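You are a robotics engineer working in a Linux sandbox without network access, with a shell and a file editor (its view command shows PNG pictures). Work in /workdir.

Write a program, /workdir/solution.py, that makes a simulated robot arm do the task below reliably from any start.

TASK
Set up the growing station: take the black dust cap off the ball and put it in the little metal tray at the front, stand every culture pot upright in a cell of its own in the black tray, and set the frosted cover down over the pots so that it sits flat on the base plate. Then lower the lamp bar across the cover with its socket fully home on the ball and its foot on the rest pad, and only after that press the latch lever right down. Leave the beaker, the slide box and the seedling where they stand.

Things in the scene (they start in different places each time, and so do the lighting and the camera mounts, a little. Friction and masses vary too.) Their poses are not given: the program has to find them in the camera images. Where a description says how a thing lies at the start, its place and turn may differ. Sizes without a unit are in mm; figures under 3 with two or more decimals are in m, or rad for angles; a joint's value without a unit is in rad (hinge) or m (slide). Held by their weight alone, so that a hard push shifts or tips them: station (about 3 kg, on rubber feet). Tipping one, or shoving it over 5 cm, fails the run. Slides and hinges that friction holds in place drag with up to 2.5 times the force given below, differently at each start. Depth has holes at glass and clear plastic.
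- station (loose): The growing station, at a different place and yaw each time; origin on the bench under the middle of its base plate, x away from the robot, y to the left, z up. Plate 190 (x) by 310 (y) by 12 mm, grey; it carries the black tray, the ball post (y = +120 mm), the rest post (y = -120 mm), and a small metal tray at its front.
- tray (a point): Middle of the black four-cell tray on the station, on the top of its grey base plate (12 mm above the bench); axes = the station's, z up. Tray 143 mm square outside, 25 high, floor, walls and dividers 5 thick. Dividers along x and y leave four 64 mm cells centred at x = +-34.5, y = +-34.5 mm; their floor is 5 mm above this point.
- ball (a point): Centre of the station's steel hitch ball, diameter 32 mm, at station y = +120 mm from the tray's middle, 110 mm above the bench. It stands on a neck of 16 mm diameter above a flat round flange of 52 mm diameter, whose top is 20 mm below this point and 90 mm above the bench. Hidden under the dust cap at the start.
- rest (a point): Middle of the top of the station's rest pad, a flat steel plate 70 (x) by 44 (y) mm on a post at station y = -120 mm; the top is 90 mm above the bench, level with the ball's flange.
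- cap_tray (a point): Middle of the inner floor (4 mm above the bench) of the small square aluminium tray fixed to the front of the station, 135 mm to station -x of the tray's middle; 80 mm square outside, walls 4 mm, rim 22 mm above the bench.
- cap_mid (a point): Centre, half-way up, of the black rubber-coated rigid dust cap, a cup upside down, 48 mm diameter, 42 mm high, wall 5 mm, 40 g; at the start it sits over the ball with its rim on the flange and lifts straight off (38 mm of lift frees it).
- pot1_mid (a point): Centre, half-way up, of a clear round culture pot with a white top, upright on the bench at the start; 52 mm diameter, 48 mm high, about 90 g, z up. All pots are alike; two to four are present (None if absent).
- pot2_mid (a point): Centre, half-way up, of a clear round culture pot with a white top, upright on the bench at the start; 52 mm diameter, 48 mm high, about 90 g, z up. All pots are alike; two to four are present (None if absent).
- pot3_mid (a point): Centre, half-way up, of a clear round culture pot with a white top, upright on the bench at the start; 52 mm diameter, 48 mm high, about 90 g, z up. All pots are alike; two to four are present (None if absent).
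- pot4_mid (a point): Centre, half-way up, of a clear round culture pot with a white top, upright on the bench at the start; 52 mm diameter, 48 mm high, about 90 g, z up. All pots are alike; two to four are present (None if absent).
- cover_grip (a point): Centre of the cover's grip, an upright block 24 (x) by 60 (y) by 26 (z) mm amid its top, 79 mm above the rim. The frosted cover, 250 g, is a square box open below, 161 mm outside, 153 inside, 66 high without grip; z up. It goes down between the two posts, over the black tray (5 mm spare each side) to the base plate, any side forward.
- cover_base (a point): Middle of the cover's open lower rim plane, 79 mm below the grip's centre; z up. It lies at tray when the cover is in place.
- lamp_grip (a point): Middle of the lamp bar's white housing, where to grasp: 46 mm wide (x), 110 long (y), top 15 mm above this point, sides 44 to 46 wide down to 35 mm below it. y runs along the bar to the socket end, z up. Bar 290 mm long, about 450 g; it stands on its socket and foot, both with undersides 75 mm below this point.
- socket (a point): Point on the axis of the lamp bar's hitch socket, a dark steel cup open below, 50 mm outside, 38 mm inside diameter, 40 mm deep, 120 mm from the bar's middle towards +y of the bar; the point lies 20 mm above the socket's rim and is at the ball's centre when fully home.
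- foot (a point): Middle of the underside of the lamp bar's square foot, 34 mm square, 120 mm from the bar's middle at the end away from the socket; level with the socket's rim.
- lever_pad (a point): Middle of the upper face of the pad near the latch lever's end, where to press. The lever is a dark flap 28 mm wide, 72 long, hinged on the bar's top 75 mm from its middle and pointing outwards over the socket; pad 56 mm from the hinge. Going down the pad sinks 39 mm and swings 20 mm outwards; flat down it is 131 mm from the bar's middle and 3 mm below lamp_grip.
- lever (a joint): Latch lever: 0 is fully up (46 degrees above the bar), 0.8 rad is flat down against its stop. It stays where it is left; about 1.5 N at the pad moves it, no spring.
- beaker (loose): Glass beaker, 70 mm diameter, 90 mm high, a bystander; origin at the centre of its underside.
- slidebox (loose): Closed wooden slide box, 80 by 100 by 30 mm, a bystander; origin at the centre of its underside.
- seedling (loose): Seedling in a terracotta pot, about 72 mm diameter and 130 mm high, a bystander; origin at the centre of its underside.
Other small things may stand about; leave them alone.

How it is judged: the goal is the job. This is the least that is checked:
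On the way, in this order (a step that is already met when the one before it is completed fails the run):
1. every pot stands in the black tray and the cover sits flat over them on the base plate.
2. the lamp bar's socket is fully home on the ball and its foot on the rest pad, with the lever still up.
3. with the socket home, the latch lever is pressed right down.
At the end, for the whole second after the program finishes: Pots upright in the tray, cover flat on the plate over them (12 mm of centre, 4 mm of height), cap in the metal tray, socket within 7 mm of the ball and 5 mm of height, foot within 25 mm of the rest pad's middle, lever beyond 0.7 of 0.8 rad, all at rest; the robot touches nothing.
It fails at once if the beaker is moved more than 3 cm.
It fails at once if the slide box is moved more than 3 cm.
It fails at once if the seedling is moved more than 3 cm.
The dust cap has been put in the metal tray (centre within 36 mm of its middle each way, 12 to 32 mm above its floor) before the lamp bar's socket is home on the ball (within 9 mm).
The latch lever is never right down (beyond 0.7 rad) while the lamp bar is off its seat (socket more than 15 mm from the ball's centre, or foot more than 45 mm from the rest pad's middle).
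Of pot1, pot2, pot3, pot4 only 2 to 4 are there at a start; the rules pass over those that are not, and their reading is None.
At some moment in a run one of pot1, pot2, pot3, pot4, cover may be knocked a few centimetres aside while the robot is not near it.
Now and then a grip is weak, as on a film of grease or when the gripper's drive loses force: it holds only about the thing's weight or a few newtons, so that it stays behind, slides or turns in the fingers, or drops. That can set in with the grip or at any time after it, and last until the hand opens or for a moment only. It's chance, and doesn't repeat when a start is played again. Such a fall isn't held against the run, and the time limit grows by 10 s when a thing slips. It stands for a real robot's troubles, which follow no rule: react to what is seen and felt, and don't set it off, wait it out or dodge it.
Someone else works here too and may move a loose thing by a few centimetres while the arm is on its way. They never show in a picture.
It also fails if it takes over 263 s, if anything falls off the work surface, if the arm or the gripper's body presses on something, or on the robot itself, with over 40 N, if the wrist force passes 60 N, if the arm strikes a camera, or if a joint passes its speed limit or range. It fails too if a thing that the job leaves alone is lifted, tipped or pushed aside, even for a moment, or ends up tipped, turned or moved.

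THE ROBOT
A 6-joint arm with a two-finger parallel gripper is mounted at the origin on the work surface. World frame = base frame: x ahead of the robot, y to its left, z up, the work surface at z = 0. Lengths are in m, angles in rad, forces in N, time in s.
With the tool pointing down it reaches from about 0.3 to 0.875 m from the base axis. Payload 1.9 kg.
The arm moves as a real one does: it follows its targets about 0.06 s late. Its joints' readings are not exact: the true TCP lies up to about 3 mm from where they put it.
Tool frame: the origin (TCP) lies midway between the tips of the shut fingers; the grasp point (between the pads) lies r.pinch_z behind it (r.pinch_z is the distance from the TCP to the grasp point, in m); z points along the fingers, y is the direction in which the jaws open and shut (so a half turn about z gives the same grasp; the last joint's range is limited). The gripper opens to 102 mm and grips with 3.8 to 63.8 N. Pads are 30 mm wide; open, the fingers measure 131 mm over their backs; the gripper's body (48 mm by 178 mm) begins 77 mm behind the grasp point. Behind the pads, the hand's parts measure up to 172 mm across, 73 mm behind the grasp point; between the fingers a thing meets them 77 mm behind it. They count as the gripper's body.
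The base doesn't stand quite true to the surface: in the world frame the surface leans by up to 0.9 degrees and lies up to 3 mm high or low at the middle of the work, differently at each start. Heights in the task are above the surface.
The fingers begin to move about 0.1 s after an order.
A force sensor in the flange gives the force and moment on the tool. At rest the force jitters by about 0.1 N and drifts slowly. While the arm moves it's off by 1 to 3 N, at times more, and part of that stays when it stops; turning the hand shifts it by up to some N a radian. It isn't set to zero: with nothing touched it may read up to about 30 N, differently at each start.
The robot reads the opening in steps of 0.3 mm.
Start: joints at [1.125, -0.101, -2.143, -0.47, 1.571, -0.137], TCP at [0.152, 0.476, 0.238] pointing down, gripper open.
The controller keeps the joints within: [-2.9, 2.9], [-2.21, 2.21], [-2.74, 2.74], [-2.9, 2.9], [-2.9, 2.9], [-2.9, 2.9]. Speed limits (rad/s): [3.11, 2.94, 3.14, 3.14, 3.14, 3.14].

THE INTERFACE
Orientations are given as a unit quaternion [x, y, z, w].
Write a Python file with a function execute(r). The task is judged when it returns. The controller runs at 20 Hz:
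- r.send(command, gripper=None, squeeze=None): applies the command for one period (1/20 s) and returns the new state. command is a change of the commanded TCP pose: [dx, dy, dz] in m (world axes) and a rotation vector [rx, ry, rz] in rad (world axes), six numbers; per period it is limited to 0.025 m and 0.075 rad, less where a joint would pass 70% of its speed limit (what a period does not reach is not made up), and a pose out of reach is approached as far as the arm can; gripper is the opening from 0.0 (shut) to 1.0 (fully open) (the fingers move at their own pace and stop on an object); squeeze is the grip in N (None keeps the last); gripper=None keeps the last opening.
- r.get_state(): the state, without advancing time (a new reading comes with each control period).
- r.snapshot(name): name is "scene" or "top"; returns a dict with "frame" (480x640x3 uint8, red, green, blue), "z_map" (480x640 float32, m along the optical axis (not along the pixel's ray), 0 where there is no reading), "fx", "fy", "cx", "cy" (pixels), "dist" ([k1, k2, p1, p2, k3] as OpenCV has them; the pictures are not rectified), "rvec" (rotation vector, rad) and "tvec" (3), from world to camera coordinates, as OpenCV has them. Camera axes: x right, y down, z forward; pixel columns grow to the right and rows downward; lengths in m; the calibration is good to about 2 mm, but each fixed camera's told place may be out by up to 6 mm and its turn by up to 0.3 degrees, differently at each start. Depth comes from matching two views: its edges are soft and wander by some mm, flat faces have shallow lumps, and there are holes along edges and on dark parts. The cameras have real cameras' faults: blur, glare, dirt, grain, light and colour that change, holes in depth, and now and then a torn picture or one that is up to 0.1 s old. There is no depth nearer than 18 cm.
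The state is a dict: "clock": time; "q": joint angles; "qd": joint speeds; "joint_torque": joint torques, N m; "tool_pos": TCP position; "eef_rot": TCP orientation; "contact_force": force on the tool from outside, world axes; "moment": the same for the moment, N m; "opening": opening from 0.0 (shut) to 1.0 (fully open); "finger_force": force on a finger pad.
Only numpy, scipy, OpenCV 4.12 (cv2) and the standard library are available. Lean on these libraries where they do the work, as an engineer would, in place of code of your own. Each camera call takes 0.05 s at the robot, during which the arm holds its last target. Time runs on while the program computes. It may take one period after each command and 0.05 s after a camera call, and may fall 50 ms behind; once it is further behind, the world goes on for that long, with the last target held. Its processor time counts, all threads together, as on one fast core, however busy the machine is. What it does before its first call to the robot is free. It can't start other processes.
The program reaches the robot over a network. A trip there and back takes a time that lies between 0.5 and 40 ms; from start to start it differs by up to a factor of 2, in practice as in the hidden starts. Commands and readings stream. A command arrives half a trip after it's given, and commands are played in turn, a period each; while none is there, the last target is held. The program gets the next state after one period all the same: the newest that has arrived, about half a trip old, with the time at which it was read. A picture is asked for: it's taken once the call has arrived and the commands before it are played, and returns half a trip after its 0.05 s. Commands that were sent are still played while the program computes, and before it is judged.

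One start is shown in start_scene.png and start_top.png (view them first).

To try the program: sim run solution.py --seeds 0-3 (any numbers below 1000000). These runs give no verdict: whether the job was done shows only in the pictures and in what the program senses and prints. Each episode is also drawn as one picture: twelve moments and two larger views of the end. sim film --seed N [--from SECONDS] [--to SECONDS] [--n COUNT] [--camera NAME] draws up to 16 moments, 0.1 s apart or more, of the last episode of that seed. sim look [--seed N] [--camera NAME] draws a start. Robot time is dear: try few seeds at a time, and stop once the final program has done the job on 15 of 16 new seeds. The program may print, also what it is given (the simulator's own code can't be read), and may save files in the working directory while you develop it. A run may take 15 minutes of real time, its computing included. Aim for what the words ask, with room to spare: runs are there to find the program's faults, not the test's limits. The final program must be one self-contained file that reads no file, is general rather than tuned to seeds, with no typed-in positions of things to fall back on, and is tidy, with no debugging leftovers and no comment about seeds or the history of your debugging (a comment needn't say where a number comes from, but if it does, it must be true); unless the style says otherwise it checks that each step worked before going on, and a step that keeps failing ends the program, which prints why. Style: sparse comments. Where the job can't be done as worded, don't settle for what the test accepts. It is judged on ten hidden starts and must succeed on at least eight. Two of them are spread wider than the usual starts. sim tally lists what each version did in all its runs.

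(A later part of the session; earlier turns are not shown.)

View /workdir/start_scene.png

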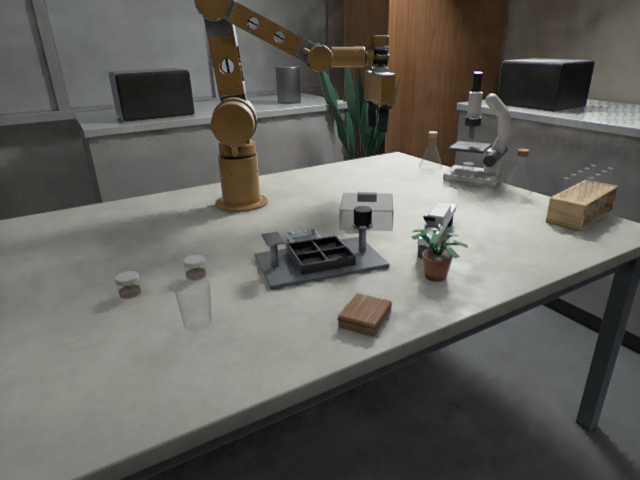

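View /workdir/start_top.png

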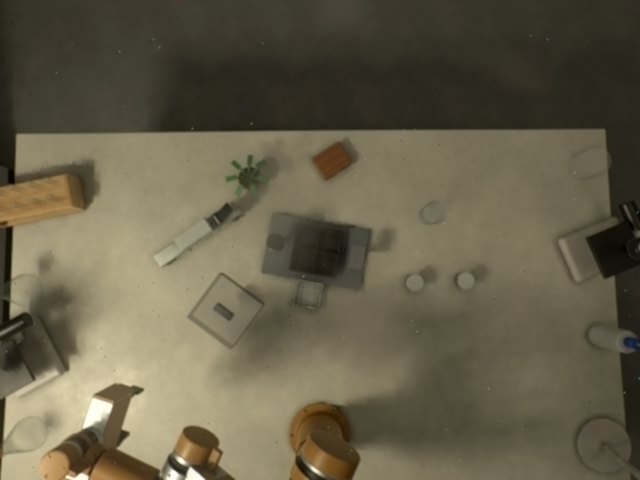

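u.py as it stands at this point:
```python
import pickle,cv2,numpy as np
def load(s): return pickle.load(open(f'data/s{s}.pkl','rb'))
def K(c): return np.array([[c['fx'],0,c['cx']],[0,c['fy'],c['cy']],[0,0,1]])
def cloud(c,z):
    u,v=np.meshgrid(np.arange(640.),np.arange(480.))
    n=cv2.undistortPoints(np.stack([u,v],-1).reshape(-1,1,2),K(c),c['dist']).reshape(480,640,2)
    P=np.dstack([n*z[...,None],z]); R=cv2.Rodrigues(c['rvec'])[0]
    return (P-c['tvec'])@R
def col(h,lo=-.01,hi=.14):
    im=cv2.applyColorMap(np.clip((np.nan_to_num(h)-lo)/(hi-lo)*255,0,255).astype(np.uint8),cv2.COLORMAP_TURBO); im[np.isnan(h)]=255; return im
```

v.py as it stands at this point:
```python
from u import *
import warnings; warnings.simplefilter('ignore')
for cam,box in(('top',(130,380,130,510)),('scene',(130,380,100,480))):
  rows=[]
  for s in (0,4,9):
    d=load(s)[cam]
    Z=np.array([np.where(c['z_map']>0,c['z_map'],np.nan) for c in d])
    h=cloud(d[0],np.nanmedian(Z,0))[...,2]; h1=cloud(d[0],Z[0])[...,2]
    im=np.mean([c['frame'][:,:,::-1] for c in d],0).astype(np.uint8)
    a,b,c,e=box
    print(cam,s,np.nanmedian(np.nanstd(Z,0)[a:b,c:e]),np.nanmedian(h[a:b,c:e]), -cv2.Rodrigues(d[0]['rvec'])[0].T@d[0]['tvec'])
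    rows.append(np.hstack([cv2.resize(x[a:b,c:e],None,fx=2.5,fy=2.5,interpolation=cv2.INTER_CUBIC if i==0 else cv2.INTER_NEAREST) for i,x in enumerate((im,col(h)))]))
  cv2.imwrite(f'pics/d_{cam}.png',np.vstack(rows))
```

```bash
cd /workdir; cat > probe.py <<'E'
import numpy as np, pickle
from scipy.spatial.transform import Rotation as Ro
def execute(r):
    log=[];snaps={}
    s=r.get_state(); P=s['tool_pos'].copy(); R=Ro.from_quat(s['eef_rot'])
    def down(y): return Ro.from_euler('z',y)*Ro.from_euler('x',np.pi)
    def st(d,g=None,sq=None):
        s=r.send(d,gripper=g,squeeze=sq); log.append(dict(s,cmd=P.copy())); return s
    def go(p,y,T,g=None):
        nonlocal P,R
        p0=P.copy();rv=(down(y)*R.inv()).as_rotvec();n=int(T*20);a0=0
        for i in range(1,n+1):
            t=i/n;a=t**3*(10-15*t+6*t*t)
            P=p0+(np.array(p)-p0)*a
            st(np.r_[(np.array(p)-p0)*(a-a0),rv*(a-a0)],g);a0=a
        R=down(y)
        for i in range(10): st(np.zeros(6),g)
    def snap(k): snaps[k]={c:r.snapshot(c) for c in('top','scene')}
    go([.33,0,.27],0,2.2);snap('park')
    go([.55,-.2,.2],-.5,1.5);snap('open')
    go([.55,-.2,.2],-.5,.6,0.);go([.55,-.2,.2],-.5,.3,0.);snap('shut')
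    go([.55,-.2,.2],1.07,1.5,.5);snap('half')
    go([.33,-.2,.2],0,1.5,0)
    go([.33,-.2,.025],0,1.,0)
    f0=log[-1]['contact_force'][2]
    for i in range(70):
        P=P+[0,0,-.0005];s=st([0,0,-.0005,0,0,0])
        if s['contact_force'][2]-f0>6:break
    for i in range(6): st(np.zeros(6))
    go([.33,-.2,.1],0,1.,1.)
    pickle.dump((log,snaps),open('/workdir/data/probe.pkl','wb'))
E
sim run probe.py --seeds 1; cat > v.py <<'E'
from u import *
np.set_printoptions(precision=3,suppress=True,linewidth=200)
log,sn=pickle.load(open('data/probe.pkl','rb'))
for i,s in enumerate(log):
    if i%3==0 or i>len(log)-50: print(i,round(s['clock'],2),s['tool_pos']*1e3,(s['tool_pos']-s['cmd'])*1e3,s['contact_force']-log[0]['contact_force'],s['moment']-log[0]['moment'],round(s['opening'],3),round(s['finger_force'],1),s['q'][[0,5]])
cv2.imwrite('pics/p.png',np.vstack([np.hstack([sn[k]['top']['frame'][:,:,::-1],sn[k]['scene']['frame'][:,:,::-1],cv2.resize(sn[k]['scene']['frame'][100:260,100:313,::-1],(640,480),interpolation=cv2.INTER_CUBIC)]) for k in sn]))
E
python3 v.py; ls pics
```

View /workdir/pics/p.png

```text
seed 1: ran (17.77 s)
  peaks (forces smoothed over 0.04 s; joint_speed as a share of its limit): {'wrist_N': 41.25, 'joint_speed': 0.59}
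seed 1 drawn, picture: /workdir/pics/film_17_1.png
1 run
0 0.05 [151.716 475.901 237.701] [-0.019  0.061 -0.002] [0. 0. 0.] [0. 0. 0.] 0.999 0.0 [ 1.125 -0.137]
3 0.2 [151.945 475.28  237.906] [-0.933  2.492 -0.004] [-0.089  0.497 -0.251] [0.024 0.016 0.001] 0.999 0.0 [ 1.124 -0.136]
6 0.35 [154.791 467.299 238.263] [-2.499  6.285 -0.446] [-0.431  1.157  0.211] [ 0.038  0.023 -0.002] 0.999 0.0 [ 1.112 -0.127]
9 0.5 [162.051 447.996 239.711] [-4.107 10.655 -0.605] [-0.726  2.145  0.642] [0.049 0.033 0.002] 0.999 0.0 [ 1.08  -0.108]
12 0.65 [173.707 416.409 241.78 ] [-6.02  15.287 -0.994] [-0.643  1.116 -1.64 ] [ 0.057  0.036 -0.006] 0.999 0.0 [ 1.024 -0.081]
15 0.8 [189.769 372.995 244.807] [-7.714 19.269 -1.184] [-1.626 -0.448 -0.06 ] [ 0.05   0.036 -0.026] 0.999 0.0 [ 0.936 -0.054]
18 0.95 [209.503 320.193 248.825] [-8.843 22.157 -0.946] [-1.436  0.301 -0.285] [ 0.039  0.043 -0.026] 0.999 0.0 [ 0.812 -0.038]
21 1.1 [231.761 261.527 253.662] [-9.096 23.58  -0.188] [-4.127 -0.103 -0.518] [ 0.029  0.049 -0.04 ] 0.999 0.0 [ 0.649 -0.045]
24 1.25 [255.021 200.924 258.778] [-8.348 23.066  0.85 ] [-2.874 -0.247  0.149] [ 0.022  0.041 -0.049] 0.999 0.0 [ 0.455 -0.076]
27 1.4 [277.246 142.529 263.207] [-6.986 20.36   1.499] [-2.157  0.119 -0.361] [ 0.021  0.043 -0.067] 0.999 0.0 [ 0.254 -0.122]
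30 1.55 [295.894  90.754 265.284] [-6.094 15.983  0.359] [-4.1    0.513 -0.04 ] [ 0.017  0.04  -0.049] 0.999 0.0 [ 0.075 -0.162]
33 1.7 [310.384  49.679 267.185] [-5.173 11.126 -0.199] [-5.362 -1.125 -0.686] [ 0.019  0.032 -0.059] 0.999 0.0 [-0.06  -0.189]
36 1.85 [320.782  21.277 268.4  ] [-3.643  6.397 -0.59 ] [-3.989  0.349  1.903] [ 0.029  0.033 -0.058] 0.999 0.0 [-0.148 -0.201]
39 2.0 [326.76    5.556 269.262] [-2.077  2.45  -0.528] [-4.661  0.103 -0.267] [ 0.037  0.032 -0.053] 0.999 0.0 [-0.194 -0.205]
42 2.15 [329.464   0.716 270.255] [-0.516  0.662  0.259] [-5.017  0.459 -0.604] [ 0.055  0.048 -0.057] 0.999 0.0 [-0.207 -0.207]
45 2.3 [329.917   0.556 270.688] [-0.083  0.556  0.688] [-4.889  0.534 -0.624] [ 0.077  0.059 -0.06 ] 0.999 0.0 [-0.207 -0.207]
48 2.45 [330.071   0.587 270.891] [0.071 0.587 0.891] [-5.155  0.558 -0.555] [ 0.078  0.061 -0.052] 0.999 0.0 [-0.207 -0.207]
51 2.6 [330.137   0.573 270.79 ] [0.137 0.573 0.79 ] [-5.23   0.533 -0.827] [ 0.082  0.058 -0.052] 0.999 0.0 [-0.207 -0.207]
54 2.86 [330.202   0.56  270.753] [0.125 0.631 0.778] [-5.313  0.701 -0.962] [ 0.082  0.07  -0.057] 0.999 0.0 [-0.207 -0.207]
57 3.01 [332.172  -0.547 270.88 ] [-2.056  3.297  2.225] [-6.284  0.994 -0.208] [ 0.118  0.094 -0.055] 0.999 0.0 [-0.209 -0.207]
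60 3.16 [342.878  -9.925 268.465] [-6.201  7.42   4.536] [-4.951  0.321  0.094] [ 0.129  0.109 -0.055] 0.999 0.0 [-0.23  -0.205]
63 3.31 [365.486 -30.596 261.391] [-10.687  11.379   6.082] [-6.468  2.163 -0.305] [ 0.131  0.104 -0.057] 0.999 0.0 [-0.271 -0.194]
66 3.46 [398.809 -61.396 249.968] [-14.015  13.899   6.321] [-6.193  1.01   0.959] [ 0.113  0.072 -0.059] 0.999 0.0 [-0.323 -0.168]
69 3.61 [438.429 -98.062 235.604] [-15.28   14.401   4.966] [-5.685  1.306 -2.293] [ 0.099  0.046 -0.046] 0.999 0.0 [-0.373 -0.126]
72 3.76 [ 478.435 -134.881  221.117] [-14.013  12.799   2.805] [-4.679  1.745 -1.197] [ 0.086  0.029 -0.032] 0.999 0.0 [-0.413 -0.074]
75 3.91 [ 512.694 -166.204  209.15 ] [-10.495   9.423   0.62 ] [-7.539  1.312 -1.038] [ 0.067 -0.011 -0.038] 0.999 0.0 [-0.441 -0.025]
78 4.06 [ 536.411 -187.751  201.247] [-5.78   5.151 -1.238] [-5.083  1.896 -0.264] [ 0.066 -0.018 -0.039] 0.999 0.0 [-0.457  0.012]
81 4.21 [ 547.775 -197.926  198.046] [-1.637  1.54  -2.141] [-5.603  1.004 -0.667] [ 0.078 -0.006 -0.036] 0.999 0.0 [-0.464  0.031]
84 4.36 [ 550.086 -199.529  199.934] [ 0.086  0.471 -0.066] [-6.415  2.182 -0.363] [ 0.127  0.049 -0.042] 0.999 0.0 [-0.465  0.035]
87 4.51 [ 550.308 -199.703  201.724] [0.308 0.297 1.724] [-6.407  1.588 -0.542] [ 0.126  0.048 -0.035] 0.999 0.0 [-0.465  0.035]
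90 4.66 [ 550.287 -199.721  201.728] [0.287 0.279 1.728] [-6.408  1.501 -0.859] [ 0.121  0.051 -0.049] 0.999 0.0 [-0.465  0.035]
93 4.81 [ 550.262 -199.72   201.527] [0.262 0.28  1.527] [-6.402  1.706 -0.453] [ 0.123  0.051 -0.043] 0.999 0.0 [-0.465  0.035]
96 5.07 [ 550.158 -199.683  200.826] [0.158 0.317 0.826] [-6.34   1.328 -0.162] [ 0.116  0.032 -0.044] 0.937 0.0 [-0.465  0.035]
99 5.22 [ 550.152 -199.687  200.766] [0.152 0.313 0.766] [-6.298  1.64  -0.047] [ 0.115  0.033 -0.045] 0.538 0.0 [-0.465  0.035]
102 5.37 [ 550.145 -199.687  200.734] [0.145 0.313 0.734] [-6.215  1.697  0.091] [ 0.122  0.036 -0.042] 0.105 0.0 [-0.465  0.035]
105 5.52 [ 550.143 -199.685  200.719] [0.143 0.315 0.719] [-6.227  1.405  0.07 ] [ 0.107  0.041 -0.038] 0.005 0.0 [-0.465  0.035]
108 5.67 [ 550.261 -199.647  200.829] [0.261 0.353 0.829] [-6.577  1.485  0.027] [ 0.114  0.041 -0.046] 0.005 0.0 [-0.465  0.035]
111 5.82 [ 550.299 -199.555  200.828] [0.299 0.445 0.828] [-6.412  1.558 -0.08 ] [ 0.112  0.035 -0.044] 0.005 0.0 [-0.465  0.035]
114 5.97 [ 550.295 -199.55   200.819] [0.295 0.45  0.819] [-6.607  1.665  0.046] [ 0.108  0.031 -0.036] 0.005 0.0 [-0.465  0.035]
117 6.12 [ 550.296 -199.561  200.828] [0.296 0.439 0.828] [-6.483  1.585  0.028] [ 0.112  0.041 -0.038] 0.005 0.0 [-0.465  0.035]
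120 6.27 [ 550.291 -199.549  200.818] [0.291 0.451 0.818] [-6.61   1.6   -0.027] [ 0.112  0.044 -0.047] 0.005 0.0 [-0.465  0.035]
123 6.42 [ 550.296 -199.55   200.825] [0.296 0.45  0.825] [-6.459  1.469 -0.003] [ 0.114  0.037 -0.041] 0.005 0.0 [-0.465  0.035]
126 6.57 [ 550.295 -199.548  200.825] [0.295 0.452 0.825] [-6.422  1.618 -0.023] [ 0.115  0.041 -0.046] 0.005 0.0 [-0.465  0.035]
129 6.72 [ 550.302 -199.544  200.83 ] [0.302 0.456 0.83 ] [-6.485  1.517 -0.035] [ 0.113  0.034 -0.047] 0.005 0.0 [-0.465  0.035]
132 6.97 [ 550.291 -199.555  200.822] [0.291 0.445 0.822] [-6.677  1.497  0.056] [ 0.111  0.041 -0.037] 0.005 0.0 [-0.465  0.035]
135 7.12 [ 550.302 -199.554  200.834] [0.302 0.446 0.834] [-6.744  1.9    0.444] [ 0.112  0.043 -0.042] 0.187 0.0 [-0.465  0.021]
138 7.28 [ 550.298 -199.55   200.83 ] [0.298 0.45  0.83 ] [-5.871  0.56  -0.613] [ 0.107  0.045 -0.047] 0.478 0.0 [-0.465 -0.054]
141 7.42 [ 550.296 -199.561  200.831] [0.296 0.439 0.831] [-6.     0.743 -0.217] [ 0.099  0.048 -0.06 ] 0.498 0.0 [-0.465 -0.216]
144 7.58 [ 550.294 -199.558  200.832] [0.294 0.442 0.832] [-5.467  0.05  -0.147] [ 0.078  0.049 -0.063] 0.501 0.0 [-0.465 -0.436]
147 7.72 [ 550.326 -199.494  200.82 ] [0.326 0.506 0.82 ] [-3.765 -0.691  0.307] [ 0.068  0.049 -0.066] 0.501 0.0 [-0.465 -0.662]
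150 7.88 [ 550.457 -199.479  200.965] [0.457 0.521 0.965] [-3.203 -0.186 -0.49 ] [ 0.037  0.044 -0.067] 0.501 0.0 [-0.465 -0.887]
153 8.03 [ 550.45  -199.396  200.954] [0.45  0.604 0.954] [-2.783  0.662  0.129] [ 0.019  0.037 -0.05 ] 0.501 0.0 [-0.465 -1.109]
156 8.18 [ 550.475 -199.37   201.004] [0.475 0.63  1.004] [-1.549 -0.638  0.013] [ 0.012  0.023 -0.034] 0.501 0.0 [-0.465 -1.276]
159 8.32 [ 550.469 -199.358  200.936] [0.469 0.642 0.936] [-1.575 -0.45  -0.212] [ 0.002  0.026 -0.031] 0.501 0.0 [-0.465 -1.357]
162 8.47 [ 550.443 -199.224  200.853] [0.443 0.776 0.853] [-1.319 -0.542 -0.402] [ 0.004  0.023 -0.025] 0.501 0.0 [-0.465 -1.374]
165 8.62 [ 550.419 -199.146  200.802] [0.419 0.854 0.802] [-1.242 -0.682 -0.163] [-0.001  0.019 -0.034] 0.501 0.0 [-0.465 -1.375]
168 8.78 [ 550.378 -199.173  200.77 ] [0.378 0.827 0.77 ] [-1.461 -0.51  -0.35 ] [-0.002  0.018 -0.025] 0.501 0.0 [-0.465 -1.375]
171 8.93 [ 550.278 -199.428  200.764] [0.278 0.572 0.764] [-1.734 -0.467 -0.099] [-0.002  0.019 -0.028] 0.501 0.0 [-0.465 -1.375]
174 9.18 [ 550.052 -199.682  200.742] [1.935 0.318 0.742] [-0.719 -0.533  0.159] [-0.001 -0.022 -0.035] 0.436 0.0 [-0.466 -1.372]
177 9.32 [ 542.801 -199.274  199.41 ] [ 5.544  0.726 -0.59 ] [-0.727 -0.419  0.045] [ 0.011 -0.028 -0.031] 0.067 0.0 [-0.471 -1.343]
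180 9.47 [ 524.268 -199.162  199.455] [10.145  0.838 -0.545] [-1.207 -0.759 -0.623] [ 0.009 -0.024 -0.039] 0.005 0.0 [-0.486 -1.268]
183 9.62 [ 493.915 -199.068  199.563] [13.752  0.932 -0.437] [-1.764 -1.834  0.912] [ 0.02  -0.012 -0.052] 0.005 0.0 [-0.513 -1.147]
186 9.78 [ 455.508 -199.153  200.057] [15.508  0.847  0.057] [-3.065 -1.405  0.85 ] [ 0.042  0.041 -0.056] 0.005 0.0 [-0.551 -0.999]
189 9.93 [ 414.821 -199.407  200.858] [14.984  0.593  0.858] [-4.078 -0.404 -0.84 ] [ 0.05   0.064 -0.064] 0.005 0.0 [-0.598 -0.848]
192 10.07 [ 377.845 -199.612  201.446] [11.967  0.388  1.446] [-3.269 -0.091  0.095] [ 0.066  0.092 -0.07 ] 0.005 0.0 [-0.648 -0.718]
195 10.22 [ 350.321 -199.96   202.137] [7.579 0.04  2.137] [-4.835 -0.003  0.521] [ 0.087  0.113 -0.06 ] 0.005 0.0 [-0.69  -0.626]
198 10.38 [ 334.954 -200.269  202.544] [ 3.071 -0.269  2.544] [-4.868  0.273  0.132] [ 0.088  0.087 -0.055] 0.005 0.0 [-0.716 -0.577]
201 10.53 [ 330.52  -199.973  201.619] [0.52  0.027 1.619] [-5.017  0.501 -0.055] [ 0.088  0.053 -0.048] 0.005 0.0 [-0.723 -0.562]
204 10.68 [ 330.187 -199.737  200.455] [0.187 0.263 0.455] [-4.976  0.499 -0.109] [ 0.083  0.047 -0.052] 0.005 0.0 [-0.723 -0.561]
207 10.82 [ 330.143 -199.688  200.266] [0.143 0.312 0.266] [-4.957  0.668 -0.051] [ 0.086  0.042 -0.048] 0.005 0.0 [-0.722 -0.561]
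210 10.97 [ 330.211 -199.59   200.299] [0.211 0.41  0.299] [-4.59   0.512  0.249] [ 0.095  0.042 -0.046] 0.005 0.0 [-0.722 -0.561]
213 11.12 [ 330.121 -199.473  200.275] [0.121 0.527 1.773] [-4.64   0.658 -0.18 ] [ 0.094  0.051 -0.051] 0.005 0.0 [-0.722 -0.561]
216 11.28 [ 331.184 -200.353  193.804] [ 1.184 -0.353 11.919] [-5.147  1.129  1.537] [ 0.086  0.044 -0.059] 0.005 0.0 [-0.722 -0.561]
219 11.43 [ 331.807 -200.841  165.141] [ 1.807 -0.841 20.693] [-5.211  0.329 -0.216] [ 0.079  0.053 -0.05 ] 0.005 0.0 [-0.722 -0.561]
222 11.57 [ 331.645 -200.673  118.928] [ 1.645 -0.673 22.725] [-5.996  0.377  0.483] [ 0.095  0.041 -0.056] 0.005 0.0 [-0.722 -0.561]
225 11.72 [ 329.812 -199.073   68.668] [-0.188  0.927 15.129] [-5.696 -1.057  0.061] [ 0.081  0.038 -0.05 ] 0.005 0.0 [-0.722 -0.561]
228 11.88 [ 326.705 -196.341   31.558] [-3.295  3.659  1.901] [-6.168  0.748 -0.205] [ 0.083  0.041 -0.058] 0.005 0.0 [-0.722 -0.561]
231 12.03 [ 326.255 -195.949   20.185] [-3.745  4.051 -4.815] [-4.841  0.255 -0.828] [ 0.092  0.049 -0.059] 0.005 0.0 [-0.722 -0.561]
234 12.18 [ 330.351 -199.539   26.379] [0.351 0.461 1.379] [-5.579  0.846 -0.059] [ 0.083  0.043 -0.051] 0.005 0.0 [-0.722 -0.561]
237 12.32 [ 331.324 -200.4     28.012] [ 1.324 -0.4    3.012] [-5.476  0.905 -0.27 ] [ 0.093  0.045 -0.053] 0.005 0.0 [-0.722 -0.561]
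240 12.47 [ 331.317 -200.394   28.006] [ 1.317 -0.394  3.006] [-5.688  0.786 -0.144] [ 0.089  0.062 -0.053] 0.005 0.0 [-0.722 -0.561]
243 12.62 [ 331.634 -200.681   28.021] [ 1.634 -0.681  4.021] [-5.601  0.985  0.275] [ 0.086  0.048 -0.056] 0.005 0.0 [-0.722 -0.561]
246 12.78 [ 330.838 -200.008   24.931] [ 0.838 -0.008  2.431] [-5.784  0.481  0.386] [ 0.084  0.046 -0.051] 0.005 0.0 [-0.722 -0.561]
249 12.93 [ 330.328 -199.555   22.469] [0.328 0.445 1.469] [-4.838  0.491  0.359] [ 0.084  0.048 -0.049] 0.005 0.0 [-0.722 -0.561]
252 13.07 [ 330.314 -199.542   20.897] [0.314 0.458 1.397] [-5.269  0.808  0.418] [ 0.082  0.037 -0.057] 0.005 0.0 [-0.722 -0.561]
255 13.22 [ 330.285 -199.523   19.346] [0.285 0.477 1.346] [-5.16   0.389  0.405] [ 0.084  0.032 -0.061] 0.005 0.0 [-0.722 -0.561]
258 13.38 [ 330.267 -199.499   17.807] [0.267 0.501 1.307] [-5.09   0.832  0.537] [ 0.087  0.033 -0.051] 0.005 0.0 [-0.722 -0.561]
261 13.53 [ 330.266 -199.499   16.298] [0.266 0.501 1.298] [-5.02   0.683  0.223] [ 0.079  0.034 -0.046] 0.005 0.0 [-0.722 -0.561]
264 13.68 [ 330.257 -199.493   14.792] [0.257 0.507 1.292] [-5.077  0.428  0.381] [ 0.084  0.043 -0.054] 0.005 0.0 [-0.722 -0.561]
267 13.82 [ 330.255 -199.489   13.285] [0.255 0.511 1.285] [-4.784  0.757 -0.43 ] [ 0.086  0.048 -0.057] 0.005 0.0 [-0.722 -0.561]
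270 13.97 [ 330.261 -199.497   11.792] [0.261 0.503 1.292] [-5.087  0.781  0.201] [ 0.085  0.049 -0.046] 0.005 0.0 [-0.722 -0.561]
272 14.07 [ 330.255 -199.494   10.789] [0.255 0.506 1.289] [-5.182  0.903  0.278] [ 0.079  0.041 -0.054] 0.005 0.0 [-0.722 -0.561]
273 14.12 [ 330.255 -199.51    10.29 ] [0.255 0.49  1.29 ] [-5.114  0.834  0.24 ] [ 0.088  0.045 -0.058] 0.005 0.0 [-0.722 -0.561]
274 14.18 [ 330.232 -199.54     9.788] [0.232 0.46  1.288] [-4.989  0.818  0.691] [ 0.089  0.041 -0.054] 0.005 0.0 [-0.722 -0.561]
275 14.22 [ 330.209 -199.569    9.285] [0.209 0.431 1.285] [-5.147  0.763  0.623] [ 0.089  0.039 -0.051] 0.005 0.0 [-0.722 -0.561]
276 14.28 [ 330.198 -199.589    8.789] [0.198 0.411 1.289] [-5.312  0.774  0.477] [ 0.084  0.043 -0.052] 0.005 0.0 [-0.722 -0.561]
277 14.32 [ 330.19  -199.597    8.286] [0.19  0.403 1.286] [-5.502  0.825  0.422] [ 0.088  0.044 -0.053] 0.005 0.0 [-0.722 -0.561]
278 14.38 [ 330.198 -199.597    7.789] [0.198 0.403 1.289] [-5.659  0.673  0.46 ] [ 0.084  0.051 -0.055] 0.005 0.0 [-0.722 -0.561]
279 14.43 [ 330.2   -199.597    7.289] [0.2   0.403 1.289] [-5.288  0.593  0.029] [ 0.085  0.046 -0.063] 0.005 0.0 [-0.722 -0.561]
280 14.47 [ 330.204 -199.597    6.792] [0.204 0.403 1.292] [-5.697  0.976 -0.075] [ 0.084  0.042 -0.056] 0.005 0.0 [-0.722 -0.561]
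281 14.53 [ 330.195 -199.594    6.288] [0.195 0.406 1.288] [-5.747  0.877  0.015] [ 0.089  0.049 -0.054] 0.005 0.0 [-0.722 -0.561]
282 14.57 [ 330.192 -199.595    5.787] [0.192 0.405 1.287] [-5.499  1.036  0.097] [ 0.087  0.041 -0.05 ] 0.005 0.0 [-0.722 -0.561]
283 14.62 [ 330.198 -199.595    5.289] [0.198 0.405 1.289] [-5.203  0.961  0.133] [ 0.085  0.045 -0.044] 0.005 0.0 [-0.722 -0.561]
284 14.68 [ 330.224 -199.623    4.868] [0.224 0.377 1.368] [-12.75    7.834  18.03 ] [ 1.614  1.909 -0.106] 0.005 9.2 [-0.722 -0.561]
285 14.72 [ 330.237 -199.635    4.831] [0.237 0.365 1.331] [-23.718  16.906  40.288] [ 3.561  4.336 -0.13 ] 0.005 19.9 [-0.722 -0.561]
286 14.78 [ 330.24  -199.633    4.844] [0.24  0.367 1.344] [-21.368  15.009  35.683] [ 3.165  3.855 -0.128] 0.005 17.7 [-0.722 -0.561]
287 14.82 [ 330.232 -199.639    4.845] [0.232 0.361 1.345] [-21.485  14.77   35.56 ] [ 3.16   3.852 -0.14 ] 0.005 17.5 [-0.722 -0.561]
288 14.88 [ 330.243 -199.639    4.847] [0.243 0.361 1.347] [-21.381  14.977  35.345] [ 3.164  3.854 -0.139] 0.005 17.5 [-0.722 -0.561]
289 14.93 [ 330.243 -199.64     4.848] [0.243 0.36  1.348] [-21.453  14.82   35.481] [ 3.152  3.849 -0.142] 0.005 17.5 [-0.722 -0.561]
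290 14.97 [ 330.241 -199.639    4.845] [0.241 0.361 1.345] [-21.38   14.929  35.497] [ 3.156  3.849 -0.137] 0.005 17.5 [-0.722 -0.561]
291 15.03 [ 330.237 -199.633    4.847] [0.237 0.367 1.235] [-21.278  14.692  34.686] [ 3.13   3.81  -0.133] 0.005 17.2 [-0.722 -0.561]
292 15.07 [ 330.232 -199.63     4.879] [0.232 0.37  0.553] [-16.637  10.983  23.396] [ 2.268  2.754 -0.128] 0.005 11.5 [-0.722 -0.561]
293 15.12 [ 330.233 -199.597    4.961] [ 0.233  0.403 -1.107] [-4.624  0.627  1.922] [ 0.232 -0.051 -0.067] 0.067 0.6 [-0.722 -0.561]
294 15.18 [ 329.833 -199.216    5.428] [-0.167  0.784 -3.661] [-5.249  0.465 -0.812] [ 0.089  0.045 -0.062] 0.187 0.0 [-0.722 -0.561]
295 15.22 [ 329.575 -198.992    7.42 ] [-0.425  1.008 -6.069] [-5.286  0.432 -1.768] [ 0.088  0.049 -0.047] 0.324 0.0 [-0.722 -0.561]
296 15.28 [ 329.357 -198.802   11.137] [-0.643  1.198 -8.1  ] [-5.739  1.308 -1.797] [ 0.092  0.061 -0.055] 0.466 0.0 [-0.722 -0.561]
297 15.32 [ 329.242 -198.699   16.509] [-0.758  1.301 -9.685] [-5.069  0.224 -2.142] [ 0.087  0.058 -0.058] 0.613 0.0 [-0.722 -0.561]
298 15.38 [ 329.312 -198.758   23.426] [ -0.688   1.242 -10.707] [-4.126 -0.64  -1.626] [ 0.084  0.055 -0.055] 0.76 0.0 [-0.722 -0.561]
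299 15.43 [ 329.54  -198.957   31.635] [ -0.46    1.043 -11.129] [-5.103 -0.518  0.304] [ 0.082  0.046 -0.049] 0.899 0.0 [-0.722 -0.561]
300 15.47 [ 329.889 -199.265   40.802] [ -0.111   0.735 -10.948] [-5.28  -0.183 -0.134] [ 0.086  0.055 -0.05 ] 0.964 0.0 [-0.722 -0.561]
301 15.53 [ 330.287 -199.617   50.547] [  0.287   0.383 -10.19 ] [-5.764  1.17  -0.062] [ 0.071  0.033 -0.052] 0.989 0.0 [-0.722 -0.561]
302 15.57 [ 330.353 -199.667   60.168] [ 0.353  0.333 -9.199] [-6.369  0.548 -0.856] [ 0.096  0.066 -0.06 ] 0.996 0.0 [-0.722 -0.561]
303 15.62 [ 330.523 -199.822   69.546] [ 0.523  0.178 -7.76 ] [-6.514  0.667 -0.676] [ 0.102  0.059 -0.059] 0.999 0.0 [-0.722 -0.561]
304 15.68 [ 330.903 -200.152   78.423] [ 0.903 -0.152 -5.84 ] [-6.095  1.207 -0.612] [ 0.097  0.058 -0.05 ] 0.999 0.0 [-0.722 -0.561]
305 15.72 [ 331.303 -200.496   86.308] [ 1.303 -0.496 -3.703] [-5.621  0.764 -0.816] [ 0.096  0.055 -0.055] 0.999 0.0 [-0.722 -0.561]
306 15.78 [ 331.602 -200.762   92.826] [ 1.602 -0.762 -1.585] [-5.173  0.773 -1.579] [ 0.096  0.066 -0.058] 0.999 0.0 [-0.722 -0.561]
307 15.82 [ 331.777 -200.913   97.767] [ 1.777 -0.913  0.335] [-5.387  0.863 -0.538] [ 0.093  0.061 -0.055] 0.999 0.0 [-0.722 -0.561]
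308 15.88 [ 331.826 -200.958  101.074] [ 1.826 -0.958  1.9  ] [-5.775  0.127  0.031] [ 0.091  0.061 -0.054] 0.999 0.0 [-0.722 -0.561]
309 15.93 [ 331.711 -200.858  102.746] [ 1.711 -0.858  2.858] [-5.412  0.839 -0.051] [ 0.092  0.057 -0.055] 0.999 0.0 [-0.722 -0.561]
310 15.97 [ 331.338 -200.53   102.813] [ 1.338 -0.53   2.813] [-5.459  0.2    0.068] [ 0.086  0.049 -0.061] 0.999 0.0 [-0.722 -0.561]
311 16.02 [ 330.803 -200.06   101.91 ] [ 0.803 -0.06   1.91 ] [-5.834  0.444  0.068] [ 0.092  0.052 -0.062] 0.999 0.0 [-0.722 -0.561]
312 16.07 [ 330.34  -199.663  100.854] [0.34  0.337 0.854] [-5.684 -0.158 -0.517] [ 0.09   0.049 -0.07 ] 0.999 0.0 [-0.722 -0.561]
313 16.12 [ 330.007 -199.366  100.036] [0.007 0.634 0.036] [-5.437  0.02  -0.36 ] [ 0.082  0.044 -0.065] 0.999 0.0 [-0.722 -0.561]
314 16.18 [ 329.839 -199.223   99.629] [-0.161  0.777 -0.371] [-5.484  0.342  0.03 ] [ 0.08   0.048 -0.059] 0.999 0.0 [-0.722 -0.561]
315 16.23 [ 329.787 -199.174   99.516] [-0.213  0.826 -0.484] [-5.488  0.274  0.143] [ 0.083  0.038 -0.06 ] 0.999 0.0 [-0.722 -0.561]
316 16.27 [ 329.787 -199.176   99.516] [-0.213  0.824 -0.484] [-5.23   0.204  0.151] [ 0.078  0.041 -0.062] 0.999 0.0 [-0.722 -0.561]
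317 16.32 [ 329.805 -199.187   99.551] [-0.195  0.813 -0.449] [-5.117  0.274  0.183] [ 0.073  0.038 -0.054] 0.999 0.0 [-0.722 -0.561]
318 16.38 [ 329.821 -199.2     99.646] [-0.179  0.8   -0.354] [-5.325  0.068  0.346] [ 0.089  0.038 -0.06 ] 0.999 0.0 [-0.722 -0.561]
319 16.43 [ 329.875 -199.242   99.829] [-0.125  0.758 -0.171] [-5.179 -0.053  0.041] [ 0.086  0.037 -0.063] 0.999 0.0 [-0.722 -0.561]
320 16.48 [ 329.959 -199.318  100.059] [-0.041  0.682  0.059] [-5.511  0.206 -0.151] [ 0.084  0.048 -0.061] 0.999 0.0 [-0.722 -0.561]
d_scene.png
d_top.png
film_17_1.png
p.png
scene0.png
scene1.png
top0.png
top1.png
```

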